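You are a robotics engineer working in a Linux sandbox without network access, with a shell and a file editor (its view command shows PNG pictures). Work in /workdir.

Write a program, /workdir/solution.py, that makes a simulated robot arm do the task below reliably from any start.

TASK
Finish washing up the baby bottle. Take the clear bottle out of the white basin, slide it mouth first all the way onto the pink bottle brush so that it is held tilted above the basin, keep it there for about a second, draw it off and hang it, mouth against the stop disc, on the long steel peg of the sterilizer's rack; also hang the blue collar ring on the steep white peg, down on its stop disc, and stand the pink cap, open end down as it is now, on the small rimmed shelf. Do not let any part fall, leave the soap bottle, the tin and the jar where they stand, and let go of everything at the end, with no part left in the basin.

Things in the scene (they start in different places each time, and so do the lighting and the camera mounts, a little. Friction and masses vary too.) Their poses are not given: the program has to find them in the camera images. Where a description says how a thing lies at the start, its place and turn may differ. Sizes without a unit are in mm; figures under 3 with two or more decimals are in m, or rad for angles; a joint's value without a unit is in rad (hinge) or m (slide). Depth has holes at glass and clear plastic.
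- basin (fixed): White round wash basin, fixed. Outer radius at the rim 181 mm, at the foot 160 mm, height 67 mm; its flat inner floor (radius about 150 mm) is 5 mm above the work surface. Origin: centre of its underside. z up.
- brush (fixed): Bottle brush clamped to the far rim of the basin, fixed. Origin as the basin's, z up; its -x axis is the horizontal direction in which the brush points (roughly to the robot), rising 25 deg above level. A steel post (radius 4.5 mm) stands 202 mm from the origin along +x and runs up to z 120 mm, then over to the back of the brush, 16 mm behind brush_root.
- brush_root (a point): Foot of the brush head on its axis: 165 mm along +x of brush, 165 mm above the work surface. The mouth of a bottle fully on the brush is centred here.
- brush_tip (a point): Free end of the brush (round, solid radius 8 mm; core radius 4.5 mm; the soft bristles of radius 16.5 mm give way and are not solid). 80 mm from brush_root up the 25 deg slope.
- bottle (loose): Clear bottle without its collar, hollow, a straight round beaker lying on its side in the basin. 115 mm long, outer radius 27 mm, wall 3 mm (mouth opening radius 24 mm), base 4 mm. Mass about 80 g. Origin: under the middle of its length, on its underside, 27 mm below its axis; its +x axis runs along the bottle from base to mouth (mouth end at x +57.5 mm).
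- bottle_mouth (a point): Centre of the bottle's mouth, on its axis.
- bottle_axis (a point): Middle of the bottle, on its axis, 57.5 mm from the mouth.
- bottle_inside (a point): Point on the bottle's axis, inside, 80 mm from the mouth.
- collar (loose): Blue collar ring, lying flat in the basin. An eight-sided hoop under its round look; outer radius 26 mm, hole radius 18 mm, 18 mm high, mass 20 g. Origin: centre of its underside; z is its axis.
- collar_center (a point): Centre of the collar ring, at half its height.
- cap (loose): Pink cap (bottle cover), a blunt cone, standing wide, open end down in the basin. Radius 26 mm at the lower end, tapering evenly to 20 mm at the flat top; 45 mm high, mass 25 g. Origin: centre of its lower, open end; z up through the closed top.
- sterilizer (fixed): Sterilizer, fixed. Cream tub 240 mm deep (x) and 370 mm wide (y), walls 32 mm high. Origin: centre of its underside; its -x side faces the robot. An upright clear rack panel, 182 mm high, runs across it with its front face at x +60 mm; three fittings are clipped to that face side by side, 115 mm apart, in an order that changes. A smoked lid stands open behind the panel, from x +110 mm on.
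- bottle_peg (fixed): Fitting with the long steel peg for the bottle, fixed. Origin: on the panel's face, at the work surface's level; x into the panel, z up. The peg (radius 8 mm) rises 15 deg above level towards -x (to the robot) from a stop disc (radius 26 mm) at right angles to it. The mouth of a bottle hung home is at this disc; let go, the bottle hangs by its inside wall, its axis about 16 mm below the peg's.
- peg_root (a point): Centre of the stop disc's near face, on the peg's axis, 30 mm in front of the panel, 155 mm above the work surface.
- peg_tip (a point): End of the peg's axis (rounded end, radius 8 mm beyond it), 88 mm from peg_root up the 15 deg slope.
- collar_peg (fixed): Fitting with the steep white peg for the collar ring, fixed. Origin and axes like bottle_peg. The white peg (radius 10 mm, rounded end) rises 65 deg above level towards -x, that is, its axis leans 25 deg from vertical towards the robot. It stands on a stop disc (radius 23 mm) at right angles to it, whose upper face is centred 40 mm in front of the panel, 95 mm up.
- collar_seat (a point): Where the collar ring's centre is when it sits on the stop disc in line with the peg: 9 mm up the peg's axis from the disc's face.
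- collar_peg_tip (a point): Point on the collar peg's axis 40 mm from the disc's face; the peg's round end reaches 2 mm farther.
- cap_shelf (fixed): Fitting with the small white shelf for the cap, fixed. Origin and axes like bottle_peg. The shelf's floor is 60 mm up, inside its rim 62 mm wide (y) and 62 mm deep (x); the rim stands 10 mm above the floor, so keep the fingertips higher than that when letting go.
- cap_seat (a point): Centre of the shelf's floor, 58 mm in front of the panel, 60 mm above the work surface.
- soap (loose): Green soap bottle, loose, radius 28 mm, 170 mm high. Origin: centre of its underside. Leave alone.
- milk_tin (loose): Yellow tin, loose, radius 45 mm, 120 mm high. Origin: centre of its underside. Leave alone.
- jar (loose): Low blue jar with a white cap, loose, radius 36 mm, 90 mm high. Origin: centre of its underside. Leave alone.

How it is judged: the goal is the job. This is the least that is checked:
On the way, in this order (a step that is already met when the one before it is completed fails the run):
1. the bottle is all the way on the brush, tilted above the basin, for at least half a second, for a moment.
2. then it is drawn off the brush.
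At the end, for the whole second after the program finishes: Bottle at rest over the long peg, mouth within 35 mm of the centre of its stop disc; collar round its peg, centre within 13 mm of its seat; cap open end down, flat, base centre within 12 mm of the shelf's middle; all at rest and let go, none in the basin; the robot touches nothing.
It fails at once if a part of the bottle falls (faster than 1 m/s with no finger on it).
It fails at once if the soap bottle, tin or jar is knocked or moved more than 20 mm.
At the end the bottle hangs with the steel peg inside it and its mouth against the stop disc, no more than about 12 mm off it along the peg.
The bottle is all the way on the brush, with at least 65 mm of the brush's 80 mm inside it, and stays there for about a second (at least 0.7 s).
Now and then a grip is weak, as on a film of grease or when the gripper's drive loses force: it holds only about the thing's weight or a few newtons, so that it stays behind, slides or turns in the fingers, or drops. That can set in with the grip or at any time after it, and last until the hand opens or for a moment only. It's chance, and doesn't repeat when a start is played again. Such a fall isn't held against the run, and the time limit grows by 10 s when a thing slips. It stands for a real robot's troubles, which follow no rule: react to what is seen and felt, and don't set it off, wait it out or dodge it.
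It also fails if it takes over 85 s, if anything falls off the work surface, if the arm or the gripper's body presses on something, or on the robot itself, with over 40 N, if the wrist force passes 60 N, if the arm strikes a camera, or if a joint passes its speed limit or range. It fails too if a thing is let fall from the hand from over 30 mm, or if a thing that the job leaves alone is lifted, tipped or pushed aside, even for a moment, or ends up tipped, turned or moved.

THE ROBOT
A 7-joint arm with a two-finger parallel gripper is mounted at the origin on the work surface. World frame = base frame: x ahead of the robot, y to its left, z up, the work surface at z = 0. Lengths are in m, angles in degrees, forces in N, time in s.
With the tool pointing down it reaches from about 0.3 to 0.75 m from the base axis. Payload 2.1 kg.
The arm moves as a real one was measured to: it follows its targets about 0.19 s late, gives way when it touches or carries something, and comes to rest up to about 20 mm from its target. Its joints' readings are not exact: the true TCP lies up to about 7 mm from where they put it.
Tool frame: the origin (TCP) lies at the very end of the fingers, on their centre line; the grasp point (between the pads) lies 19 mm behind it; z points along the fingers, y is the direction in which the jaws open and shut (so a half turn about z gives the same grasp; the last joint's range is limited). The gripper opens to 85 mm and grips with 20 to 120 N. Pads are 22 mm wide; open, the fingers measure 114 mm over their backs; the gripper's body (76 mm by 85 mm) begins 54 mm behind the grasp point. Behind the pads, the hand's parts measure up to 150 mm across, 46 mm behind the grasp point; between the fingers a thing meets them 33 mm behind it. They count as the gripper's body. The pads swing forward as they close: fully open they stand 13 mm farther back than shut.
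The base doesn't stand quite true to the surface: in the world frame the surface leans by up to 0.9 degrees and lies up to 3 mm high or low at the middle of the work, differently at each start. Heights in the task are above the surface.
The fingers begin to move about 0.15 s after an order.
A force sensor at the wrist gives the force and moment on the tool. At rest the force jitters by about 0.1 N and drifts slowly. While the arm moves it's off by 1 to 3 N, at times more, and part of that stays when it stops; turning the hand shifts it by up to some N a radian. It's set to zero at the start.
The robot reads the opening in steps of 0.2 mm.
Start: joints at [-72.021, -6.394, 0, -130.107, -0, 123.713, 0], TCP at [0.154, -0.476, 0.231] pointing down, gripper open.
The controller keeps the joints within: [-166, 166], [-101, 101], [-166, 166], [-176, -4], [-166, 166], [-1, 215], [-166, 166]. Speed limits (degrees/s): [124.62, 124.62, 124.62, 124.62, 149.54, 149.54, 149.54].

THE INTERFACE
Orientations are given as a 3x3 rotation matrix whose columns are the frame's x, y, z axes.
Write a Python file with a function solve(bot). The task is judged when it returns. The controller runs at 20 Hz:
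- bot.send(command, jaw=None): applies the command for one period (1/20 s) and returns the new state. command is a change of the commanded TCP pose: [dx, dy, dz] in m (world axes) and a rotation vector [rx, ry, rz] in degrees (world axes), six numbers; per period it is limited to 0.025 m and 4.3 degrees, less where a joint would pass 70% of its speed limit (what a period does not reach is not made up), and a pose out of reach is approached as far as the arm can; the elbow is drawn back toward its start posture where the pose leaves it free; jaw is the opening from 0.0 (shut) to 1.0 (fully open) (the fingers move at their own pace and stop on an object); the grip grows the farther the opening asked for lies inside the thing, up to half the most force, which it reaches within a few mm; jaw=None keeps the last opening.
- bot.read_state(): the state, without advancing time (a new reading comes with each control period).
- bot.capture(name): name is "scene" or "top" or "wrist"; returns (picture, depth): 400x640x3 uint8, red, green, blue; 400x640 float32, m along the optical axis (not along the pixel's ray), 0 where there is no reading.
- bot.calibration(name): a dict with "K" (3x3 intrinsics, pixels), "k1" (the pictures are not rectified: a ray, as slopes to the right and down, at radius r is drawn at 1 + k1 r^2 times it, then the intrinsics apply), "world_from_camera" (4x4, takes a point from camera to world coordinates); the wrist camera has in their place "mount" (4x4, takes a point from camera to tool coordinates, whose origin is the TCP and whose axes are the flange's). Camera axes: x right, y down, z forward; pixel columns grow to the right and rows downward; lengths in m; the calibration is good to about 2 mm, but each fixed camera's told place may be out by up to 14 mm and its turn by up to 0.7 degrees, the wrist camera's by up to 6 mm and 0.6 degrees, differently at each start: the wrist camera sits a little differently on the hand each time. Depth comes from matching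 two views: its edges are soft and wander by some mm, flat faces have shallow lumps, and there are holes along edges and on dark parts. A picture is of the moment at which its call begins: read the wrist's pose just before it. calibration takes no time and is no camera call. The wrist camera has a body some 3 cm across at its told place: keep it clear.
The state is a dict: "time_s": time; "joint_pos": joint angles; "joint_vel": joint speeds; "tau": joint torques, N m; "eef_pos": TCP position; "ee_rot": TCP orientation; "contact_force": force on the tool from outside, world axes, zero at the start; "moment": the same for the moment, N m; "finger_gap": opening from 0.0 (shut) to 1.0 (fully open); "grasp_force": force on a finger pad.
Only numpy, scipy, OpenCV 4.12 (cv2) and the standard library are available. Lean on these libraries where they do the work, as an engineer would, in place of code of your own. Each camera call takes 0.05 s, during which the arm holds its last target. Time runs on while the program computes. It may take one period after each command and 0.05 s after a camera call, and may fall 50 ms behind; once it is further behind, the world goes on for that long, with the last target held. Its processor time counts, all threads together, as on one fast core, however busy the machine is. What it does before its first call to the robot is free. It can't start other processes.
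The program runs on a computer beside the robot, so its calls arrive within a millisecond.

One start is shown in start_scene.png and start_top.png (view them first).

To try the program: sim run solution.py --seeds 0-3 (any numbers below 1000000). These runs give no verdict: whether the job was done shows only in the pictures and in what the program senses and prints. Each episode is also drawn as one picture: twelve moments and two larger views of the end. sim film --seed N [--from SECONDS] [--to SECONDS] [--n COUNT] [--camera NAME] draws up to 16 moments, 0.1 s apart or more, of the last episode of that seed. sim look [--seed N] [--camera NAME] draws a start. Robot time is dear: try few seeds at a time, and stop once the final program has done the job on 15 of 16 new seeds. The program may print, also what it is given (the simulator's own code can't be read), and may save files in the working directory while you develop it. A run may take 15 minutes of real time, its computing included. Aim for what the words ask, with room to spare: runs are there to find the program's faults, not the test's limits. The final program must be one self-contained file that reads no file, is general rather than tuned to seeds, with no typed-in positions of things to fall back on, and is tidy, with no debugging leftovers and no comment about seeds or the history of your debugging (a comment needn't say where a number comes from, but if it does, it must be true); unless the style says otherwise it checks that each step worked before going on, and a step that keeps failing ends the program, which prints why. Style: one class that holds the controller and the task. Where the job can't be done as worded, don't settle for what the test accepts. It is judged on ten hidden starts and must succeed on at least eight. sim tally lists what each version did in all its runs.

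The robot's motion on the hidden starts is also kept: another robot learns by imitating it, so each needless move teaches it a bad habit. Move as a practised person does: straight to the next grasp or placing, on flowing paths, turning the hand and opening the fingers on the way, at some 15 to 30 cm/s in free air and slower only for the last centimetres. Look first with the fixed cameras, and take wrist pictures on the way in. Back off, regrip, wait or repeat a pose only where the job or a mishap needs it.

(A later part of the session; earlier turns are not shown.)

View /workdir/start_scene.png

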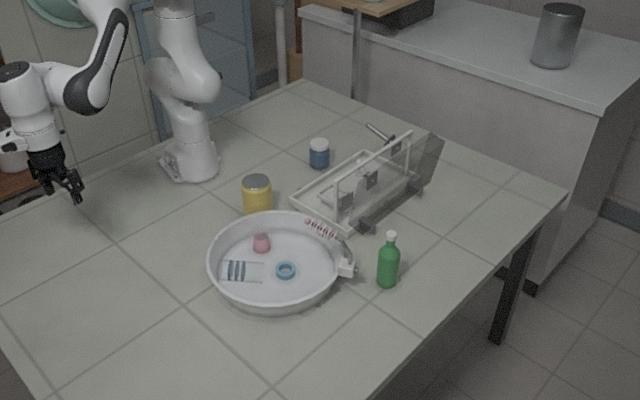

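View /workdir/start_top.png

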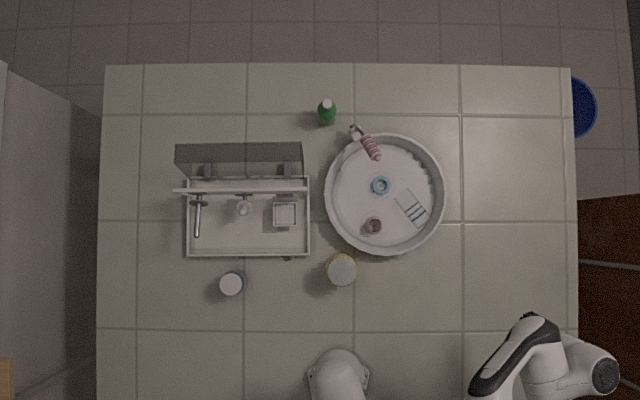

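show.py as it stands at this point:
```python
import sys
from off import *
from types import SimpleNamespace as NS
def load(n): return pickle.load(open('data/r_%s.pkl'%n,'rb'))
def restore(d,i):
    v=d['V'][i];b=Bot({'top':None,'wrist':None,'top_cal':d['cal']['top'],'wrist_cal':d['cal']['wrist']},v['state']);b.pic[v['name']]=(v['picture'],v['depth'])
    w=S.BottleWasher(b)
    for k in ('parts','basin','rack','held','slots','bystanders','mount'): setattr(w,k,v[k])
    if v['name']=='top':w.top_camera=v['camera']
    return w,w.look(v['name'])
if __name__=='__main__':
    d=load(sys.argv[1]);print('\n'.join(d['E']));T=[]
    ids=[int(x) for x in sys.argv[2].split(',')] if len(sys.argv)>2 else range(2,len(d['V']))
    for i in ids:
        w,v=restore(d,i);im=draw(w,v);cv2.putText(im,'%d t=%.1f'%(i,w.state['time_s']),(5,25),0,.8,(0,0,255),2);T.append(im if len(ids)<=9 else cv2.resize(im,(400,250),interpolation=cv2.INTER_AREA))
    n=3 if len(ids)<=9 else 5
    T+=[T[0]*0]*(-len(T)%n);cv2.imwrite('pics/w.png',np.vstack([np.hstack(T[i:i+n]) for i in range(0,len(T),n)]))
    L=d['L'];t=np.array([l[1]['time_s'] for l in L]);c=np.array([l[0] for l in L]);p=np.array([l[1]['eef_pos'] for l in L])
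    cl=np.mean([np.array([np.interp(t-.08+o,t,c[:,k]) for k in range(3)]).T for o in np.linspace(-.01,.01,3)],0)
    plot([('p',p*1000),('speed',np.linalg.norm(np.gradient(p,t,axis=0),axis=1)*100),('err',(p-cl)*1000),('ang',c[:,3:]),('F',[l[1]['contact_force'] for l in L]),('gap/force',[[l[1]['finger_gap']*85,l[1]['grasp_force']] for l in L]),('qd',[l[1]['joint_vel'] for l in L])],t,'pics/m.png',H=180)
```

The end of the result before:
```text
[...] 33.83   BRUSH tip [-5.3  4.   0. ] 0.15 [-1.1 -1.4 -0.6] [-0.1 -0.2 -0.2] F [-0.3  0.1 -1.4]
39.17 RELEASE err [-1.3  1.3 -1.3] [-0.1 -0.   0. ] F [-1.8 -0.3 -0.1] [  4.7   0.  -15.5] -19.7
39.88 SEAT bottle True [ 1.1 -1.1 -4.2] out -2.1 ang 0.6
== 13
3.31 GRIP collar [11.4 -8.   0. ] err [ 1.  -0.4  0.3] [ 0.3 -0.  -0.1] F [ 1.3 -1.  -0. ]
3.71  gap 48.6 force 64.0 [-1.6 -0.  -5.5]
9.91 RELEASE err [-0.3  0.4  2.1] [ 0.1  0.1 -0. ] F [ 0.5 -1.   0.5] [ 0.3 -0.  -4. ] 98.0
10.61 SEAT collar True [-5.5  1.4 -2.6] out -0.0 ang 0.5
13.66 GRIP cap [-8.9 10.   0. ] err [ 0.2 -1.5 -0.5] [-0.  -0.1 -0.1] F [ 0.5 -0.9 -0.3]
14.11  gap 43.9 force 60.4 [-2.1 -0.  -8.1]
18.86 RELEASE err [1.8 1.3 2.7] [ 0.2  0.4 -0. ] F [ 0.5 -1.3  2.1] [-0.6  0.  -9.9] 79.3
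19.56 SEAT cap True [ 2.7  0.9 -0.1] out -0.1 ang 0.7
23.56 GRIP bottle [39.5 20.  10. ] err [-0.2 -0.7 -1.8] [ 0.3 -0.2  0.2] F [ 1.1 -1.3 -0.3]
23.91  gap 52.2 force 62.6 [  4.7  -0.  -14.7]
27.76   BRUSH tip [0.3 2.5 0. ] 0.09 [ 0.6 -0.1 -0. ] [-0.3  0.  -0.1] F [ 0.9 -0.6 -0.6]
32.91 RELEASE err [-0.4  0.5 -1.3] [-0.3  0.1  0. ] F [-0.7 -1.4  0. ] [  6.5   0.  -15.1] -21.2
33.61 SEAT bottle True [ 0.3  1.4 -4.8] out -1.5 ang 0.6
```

```bash
cd /workdir; export OMP_NUM_THREADS=1 OPENBLAS_NUM_THREADS=1; cat > t23.py <<'E'
from show import *
T=[]
for n,t0 in ((6,7.5),(12,6.6),(13,7.5),(10,7.5)):
    d=load(n);print('==',n);print('\n'.join(e for e in d['E'] if 3.5<float(e.split()[0])<t0+.1))
    for l in d['L']:
        if -.35<l[1]['time_s']-t0<.11: print(round(l[1]['time_s'],2),l[0][:3]*1000,l[1]['eef_pos']*1000,l[1]['contact_force'])
    if n!=10:
      for i in (5,6,7):
        w,v=restore(d,i);T.append(draw(w,v))
cv2.imwrite('pics/w.png',np.vstack([np.hstack(T[i:i+3]) for i in (0,3,6)]))
E
python3 t23.py; python3 show.py 12 | sed -n 20,50p;python3 t23.py >/dev/null
```

View /workdir/pics/w.png

```text
== 6
4.05   fit 4 collar d [0.7 0.1 1.3] ang 0.3 mis 0.5 match 0.64
6.15   rack 5 [2.2 1.1 0.1] h 147.9
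6.15   fit 5 collar d [ 0.   0.  -0.3] ang 0.3 mis 0.6 match 0.63
6.80   rack 6 [ 0.5  1.  -0.8] h 60.3
6.80   fit 6 collar d [-0.1 -0.  -0. ] ang 0.6 mis 0.7 match 0.61
7.55 halt
7.15 [513.9 222.8 119.5] [509.8 224.2 126.5] [-1.9 -1.  -0.4]
7.2 [515.6 223.2 115.9] [512.6 225.  122.6] [-1.5 -0.8 -0.9]
7.25 [517.1 223.5 112.5] [515.4 225.7 118.9] [-1.9 -0.4 -1. ]
7.3 [518.5 223.8 109.5] [517.7 226.2 115.3] [-1.7 -0.3  0.7]
7.35 [519.6 224.  107.1] [519.6 226.5 111.9] [-2.1 -0.6 -0.2]
7.4 [520.4 224.2 105.2] [521.  226.7 108.7] [-1.4 -0.2 -0.1]
7.45 [521.2 224.4 103.5] [521.9 226.7 106. ] [-2.  -0.5 -0.5]
7.5 [521.9 224.5 102. ] [522.8 226.7 103.8] [-1.9 -1.1 -1. ]
7.55 [522.3 224.6 101. ] [523.6 226.7 102.2] [-21.5  -4.   25.9]
7.6 [523.6 226.7 102.2] [523.8 226.9 102.6] [-4.4 -2.   3.6]
== 12
3.66  gap 50.2 force 62.1 [-1.4  0.  -5.9]
3.66 route 2 ms
4.21   fit 4 collar d [-0.   0.1  1.2] ang 0.9 mis 0.7 match 0.55
5.11   rack 5 [-1.8  6.  -1.6] h 56.9
5.11   fit 5 collar d [ 0.1 -0.  -0. ] ang 0.5 mis 0.7 match 0.59
5.71   rack 6 [1.7 1.3 0. ] h 50.3
5.71   fit 6 collar d [-0.2  0.   0.3] ang 0.9 mis 0.9 match 0.58
6.56 halt
6.26 [507.7  44.2 107.2] [506.9  44.2 111.2] [-0.4  0.1  0.1]
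6.31 [508.8  44.2 104.9] [508.6  43.  107.8] [ 0.2 -0.8 -0.8]
6.36 [509.6  44.2 103. ] [510.   42.2 104.9] [ 0.9 -0.9 -0.6]
6.41 [510.4  44.2 101.3] [511.   42.  102.5] [ 0.7 -1.  -0.8]
6.46 [511.   44.1 100. ] [511.9  42.3 100.5] [ 0.7 -0.9 -0.5]
6.51 [511.5  44.1  99. ] [512.6  43.   99. ] [-0.2 -1.1 -0.3]
6.56 [511.8  44.1  98.4] [513.1  43.6  98.3] [-17.5  -0.1  21.3]
6.61 [513.1  43.6  98.3] [514.   44.   99.4] [ 1.2 -0.1  0.1]
6.66 [513.1  43.6  98.3] [514.1  44.7  99.3] [-0.1 -0.5  0.1]
6.71 [513.1  43.6  98.3] [514.   45.2  99.1] [-1.1 -0.9  2.7]
== 13
3.71  gap 48.6 force 64.0 [-1.6 -0.  -5.5]
3.71 route 0 ms
4.26   fit 4 collar d [1.4 0.3 1.7] ang 0.5 mis 0.6 match 0.62
6.11   rack 5 [-2.1  0.6  1. ] h 57.5
6.11   fit 5 collar d [ 1.4  0.3 -3.3] ang 0.3 mis 0.6 match 0.61
6.71   rack 6 [ 1.3  0.4 -1.3] h 51.1
6.71   fit 6 collar d [-0.2 -0.   0.3] ang 0.7 mis 0.5 match 0.63
7.46 halt
7.16 [563.6 223.2 113.2] [560.9 223.4 118.8] [ 0.5 -0.4 -0.5]
7.21 [565.  223.5 110.1] [562.8 223.8 114.7] [ 0.8 -0.8 -0. ]
7.26 [566.1 223.7 107.6] [564.4 224.1 111.1] [ 0.4 -0.8 -0. ]
7.31 [567.  223.9 105.7] [565.7 224.3 107.9] [ 0.9 -1.1 -0.5]
7.36 [567.8 224.1 103.9] [566.8 224.6 105.3] [ 0.5 -1.7  0. ]
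7.41 [568.5 224.2 102.4] [567.8 224.7 103.3] [ 0.4 -1.3 -0.3]
7.46 [569.  224.3 101.3] [568.6 224.9 101.8] [-19.6  -4.4  26.7]
7.51 [568.6 224.9 101.8] [569.2 225.2 102.4] [-0.7 -1.4  2.5]
7.56 [568.6 224.9 101.8] [569.4 225.4 102.5] [-0.8 -2.   2. ]
7.61 [568.6 224.9 101.8] [569.4 225.6 102.5] [-0.6 -1.7  1.9]
== 10
3.66  gap 48.9 force 61.9 [-1.8 -0.  -5.5]
3.66 route 2 ms
4.21   fit 4 collar d [1.1 0.1 1.7] ang 0.1 mis 0.7 match 0.63
6.16   rack 5 [-2.7  4.7  3. ] h 56.9
6.16   fit 5 collar d [ 0.7  0.  -5.6] ang 0.2 mis 0.7 match 0.60
6.76   rack 6 [ 1.1  0.6 -0.1] h 55.4
6.76   fit 6 collar d [-0.2 -0.  -0.1] ang 0.5 mis 0.7 match 0.62
7.56 halt
7.56 RELEASE err [-0.9  0.9  1.8] [-0.1 -0.   0.1] F [-5.6 -4.7  5.1] [-1.7 -0.  -1.7] 97.2
7.16 [516.6 314.5 123.9] [513.  315.5 130.7] [ 0.7 -1.3 -1.2]
7.21 [518.3 314.7 120.3] [515.2 315.8 126.3] [ 0.9 -1.5 -0.8]
7.26 [519.8 314.9 117. ] [517.2 316.  122.1] [ 1.  -2.1 -0.5]
7.31 [521.2 315.1 114. ] [519.  316.1 118.3] [ 1.  -1.1 -0.2]
7.36 [522.2 315.2 111.8] [520.5 316.2 114.9] [ 0.4 -1.1 -0.3]
7.41 [523.1 315.3 109.9] [521.7 316.3 111.9] [ 0.3 -0.7 -0.2]
7.46 [523.8 315.4 108.2] [522.8 316.3 109.6] [ 0.7 -0.3 -0.6]
7.51 [524.5 315.5 106.9] [523.7 316.4 107.7] [ 0.4 -0.9  0. ]
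7.56 [524.9 315.5 105.9] [524.4 316.5 106.8] [-5.6 -4.7  5.1]
7.61 [524.4 316.5 106.8] [524.8 317.1 107.2] [-1.4 -1.2  2. ]
6.81   fit 7 collar d [-3.1  0.  15.1] ang 3.5 mis 1.1 match 0.62
6.81   fit 7 collar d [-2.3  0.  11.9] ang 2.9 mis 1.0 match 0.67
6.81   fit 7 collar d [-4.9  0.1 13.1] ang 34.3 mis 0.9 match 0.58
6.81 route 4 ms
9.81 halt
10.06   fit 8 collar d [-0.3  1.7 -0.9] ang 3.1 mis 0.8 match 0.61
10.06   fit 8 collar d [-0.4  2.2 -0.6] ang 37.3 mis 1.0 match 0.60
10.06   fit 8 collar d [ 0.8 -3.2 -8.1] ang 8.8 mis 0.5 match 0.61
10.06   fit 8 collar d [-0.1  0.   4.3] ang 27.1 mis 0.5 match 0.59
10.06   fit 8 collar d [ 0.  -0.3  3.9] ang 61.9 mis 0.5 match 0.60
10.06   fit 8 collar d [-0.4  1.8  6.8] ang 22.8 mis 0.8 match 0.61
10.06 route 4 ms
12.12 RELEASE err [ -90.6 -227.4  -88.2] [-76.5 -28.1   0. ] F [-1.3  0.5  2.6] [-2.6  0.  -9.9] 101.1
13.32   fit 9 collar d [-0.  -0.9 -1.7] ang 3.1 mis 0.3 match 0.63
13.32 route 0 ms
14.07   basin 10 [ 1.7  2.6 -1.5]
14.07   fit 10 collar d [-0.1 -0.5  0. ] ang 0.0 mis 0.4 match 0.64
14.72   fit 11 collar d [ 0.2 -0.1  0. ] ang 0.0 mis 0.4 match 0.68
15.38 GRIP collar [-43.6  -5.9  -1.4] err [-0.9  0.4 -0. ] [ 0.2 -0.1 -0. ] F [-0.3 -0.  -0.1]
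15.78  gap 50.0 force 62.1 [-1.9  0.  -5.8]
15.78 route 2 ms
16.32   fit 12 collar d [ 1.1 -1.   1.5] ang 1.3 mis 0.7 match 0.60
17.12   rack 13 [-1.7 -1.4 -0.2] h 56.8
17.12   fit 13 collar d [-0.2  0.1  0. ] ang 0.2 mis 0.7 match 0.61
17.73   rack 14 [1.6 2.3 0.2] h 49.0
17.73   fit 14 collar d [ 0.2 -0.   0.2] ang 1.2 mis 0.6 match 0.60
18.52 halt
18.52 RELEASE err [ 0.5 -1.5  2.8] [-0.  -0.   0.1] F [-4.1 -0.4  6.5] [-0.6 -0.  -7.6] 98.3
19.23   rack 15 [-0.6 -0.1 -0.4] h 14.2
19.23   fit 15 collar d [-4.7 -1.3 -2.4] ang 1.3 mis 0.6 match 0.51
19.23 SEAT collar True [-4.7 -1.4 -2.3] out -0.1 ang 1.3
```

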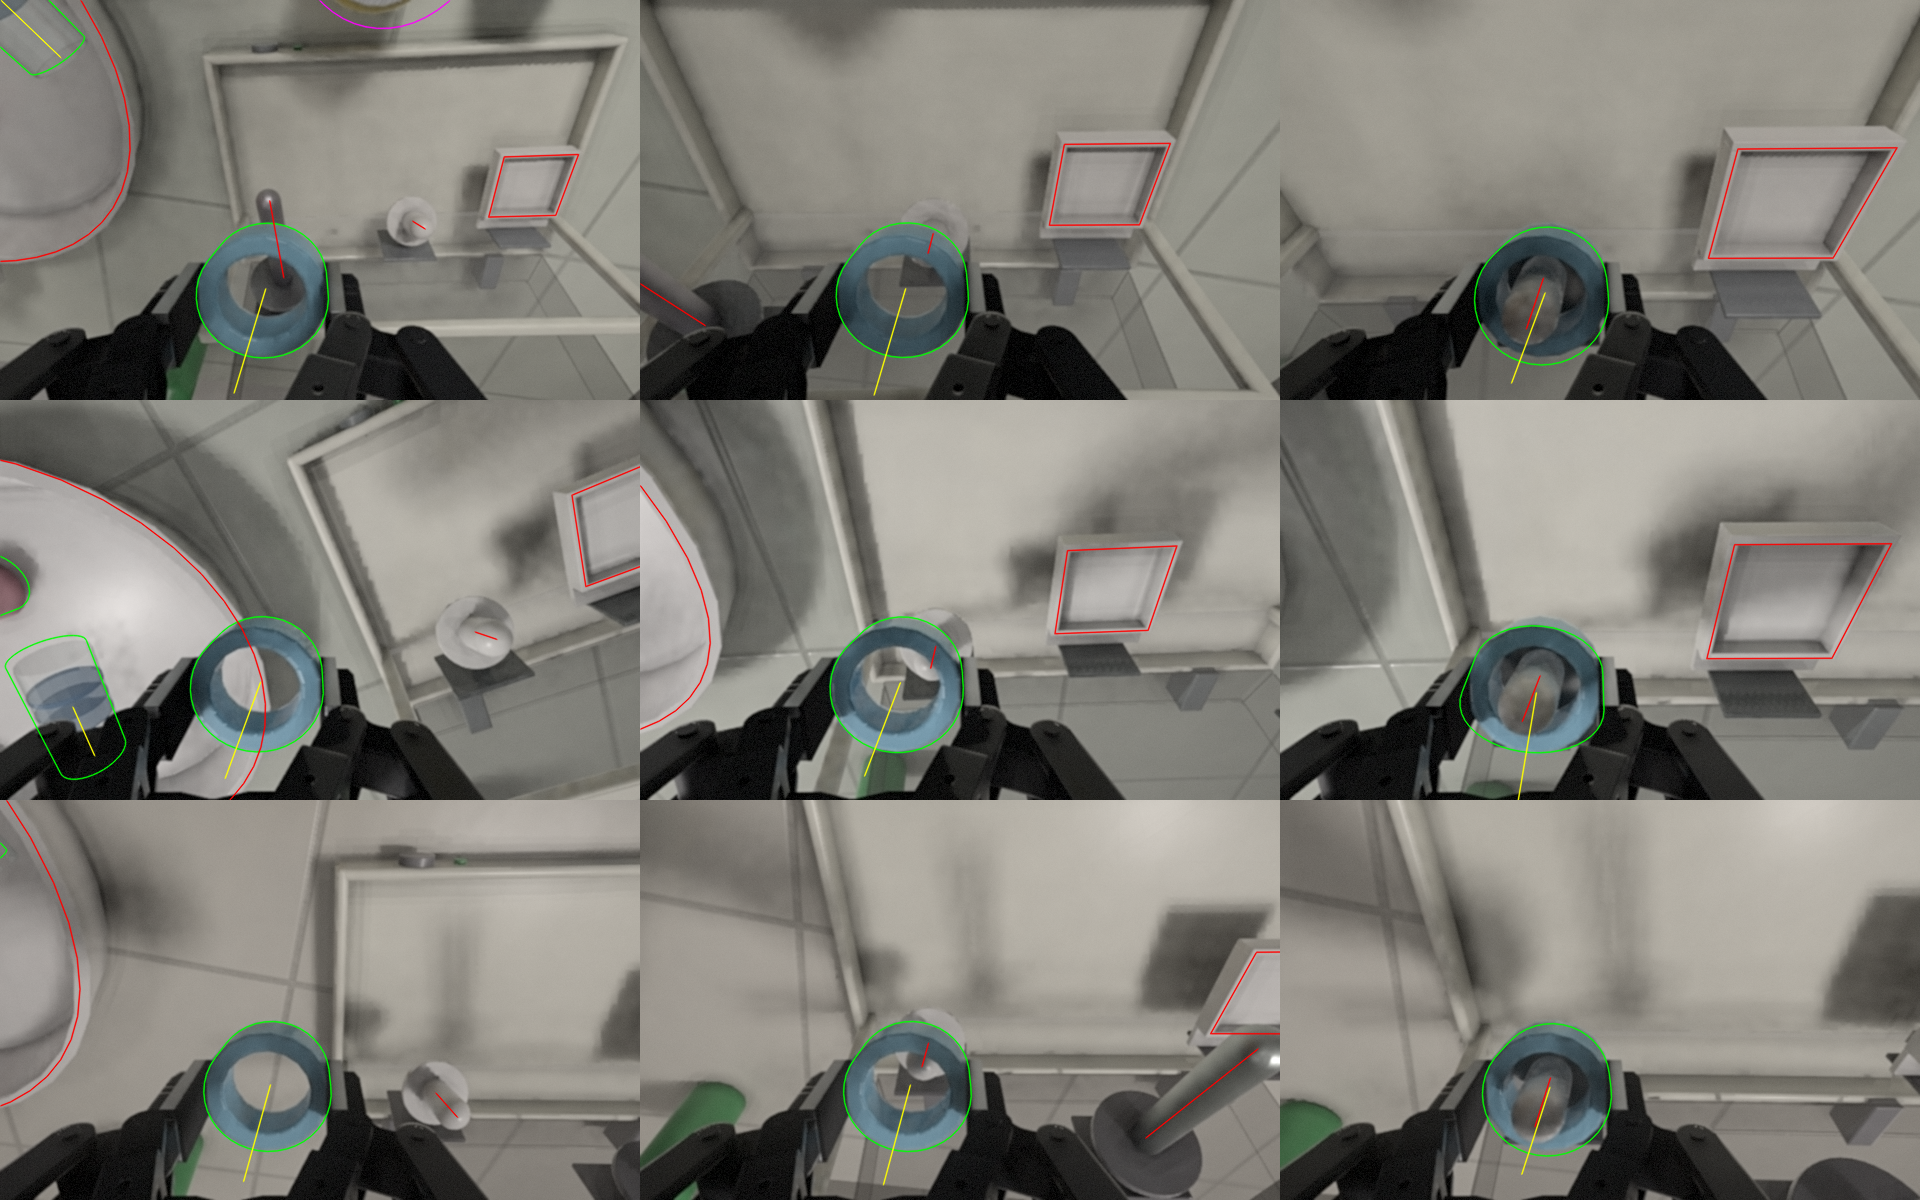

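```bash
cd /workdir; export OMP_NUM_THREADS=1 OPENBLAS_NUM_THREADS=1; cat > t24.py <<'E'
from show import *
import re
T=[];U=[];B=[]
for n in (8,9,10):
    d=load(n);ids=[int(m[1]) for e in d['E'] for m in [re.search(r'basin (\d+)',e)] if m];print([e for e in d['E'] if 'basin' in e])
    w,v=restore(d,ids[-1]);T.append(draw(w,v));w,v=restore(d,ids[1]);B.append(draw(w,v))
    w,v=restore(d,1);u,vv=w.project(v.lens,v.camera,S.to_world(w.basin,S.BRUSH_ROOT)[None])[0].astype(int);sl=np.s_[vv-25:vv+41,u-26:u+27]
    P=w.cloud(v,np.s_[:,:]);U.append(cv2.resize(np.hstack([draw(w,v)[sl],zimg(P,v.depth)[sl]]),(640,400),interpolation=0))
cv2.imwrite('pics/w.png',np.vstack([np.hstack(T),np.hstack(B),np.hstack(U)]))
for n in (10,13):
    print([(round(l[1]['time_s'],2),round(l[1]['grasp_force']),round(l[1]['finger_gap']*85,1)) for l in load(n)['L'] if 4.1<l[1]['time_s']<6.3][::2])
E
python3 t24.py
```

View /workdir/pics/w.png

```text
['1.52   basin 2 [2.2 5.7 4.5]', '11.22   basin 8 [ 1.9  1.7 -2. ]', '19.82   basin 14 [2.1 1.5 0.8]', '23.82   basin 17 [-3.4 -1.5  0.6]', '25.62   basin 18 [-0.  -0.4  0.3]']
['1.97   basin 2 [-12.   -6.8   4.5]', '9.57   basin 8 [ 1.6  1.3 -1.4]', '19.42   basin 14 [1.7 0.4 1.3]', '23.62   basin 17 [-3.1 -1.9  0. ]', '25.42   basin 18 [-0.7 -0.6 -0.2]']
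['1.76   basin 2 [ 6.4 -9.1  2.8]', '9.96   basin 8 [-0.3 -4.2  0.4]', '16.91   basin 14 [-2.9  2.7 -0.7]', '20.26   basin 17 [ 5.6  1.9 -0.1]', '22.06   basin 18 [-0.3 -0.7  0.3]']
[(4.11, 62, 48.9), (4.21, 62, 48.9), (4.36, 62, 48.9), (4.46, 62, 48.9), (4.56, 62, 48.9), (4.66, 62, 48.9), (4.76, 62, 48.9), (4.86, 62, 48.9), (4.96, 62, 48.9), (5.06, 62, 48.9), (5.16, 62, 48.9), (5.26, 29, 49.5), (5.36, 2, 50.2), (5.46, 66, 48.3), (5.56, 66, 48.3), (5.66, 66, 48.3), (5.76, 66, 48.3), (5.86, 66, 48.3), (5.96, 66, 48.3), (6.06, 66, 48.3), (6.16, 66, 48.3)]
[(4.11, 64, 48.6), (4.21, 64, 48.6), (4.36, 64, 48.6), (4.46, 7, 50.0), (4.56, 38, 48.9), (4.66, 67, 48.3), (4.76, 67, 48.3), (4.86, 67, 48.3), (4.96, 67, 48.3), (5.06, 67, 48.3), (5.16, 67, 48.3), (5.26, 67, 48.3), (5.36, 67, 48.3), (5.46, 67, 48.3), (5.56, 67, 48.3), (5.66, 67, 48.3), (5.76, 67, 48.3), (5.86, 67, 48.3), (5.96, 67, 48.3), (6.06, 67, 48.3), (6.21, 67, 48.3)]
```

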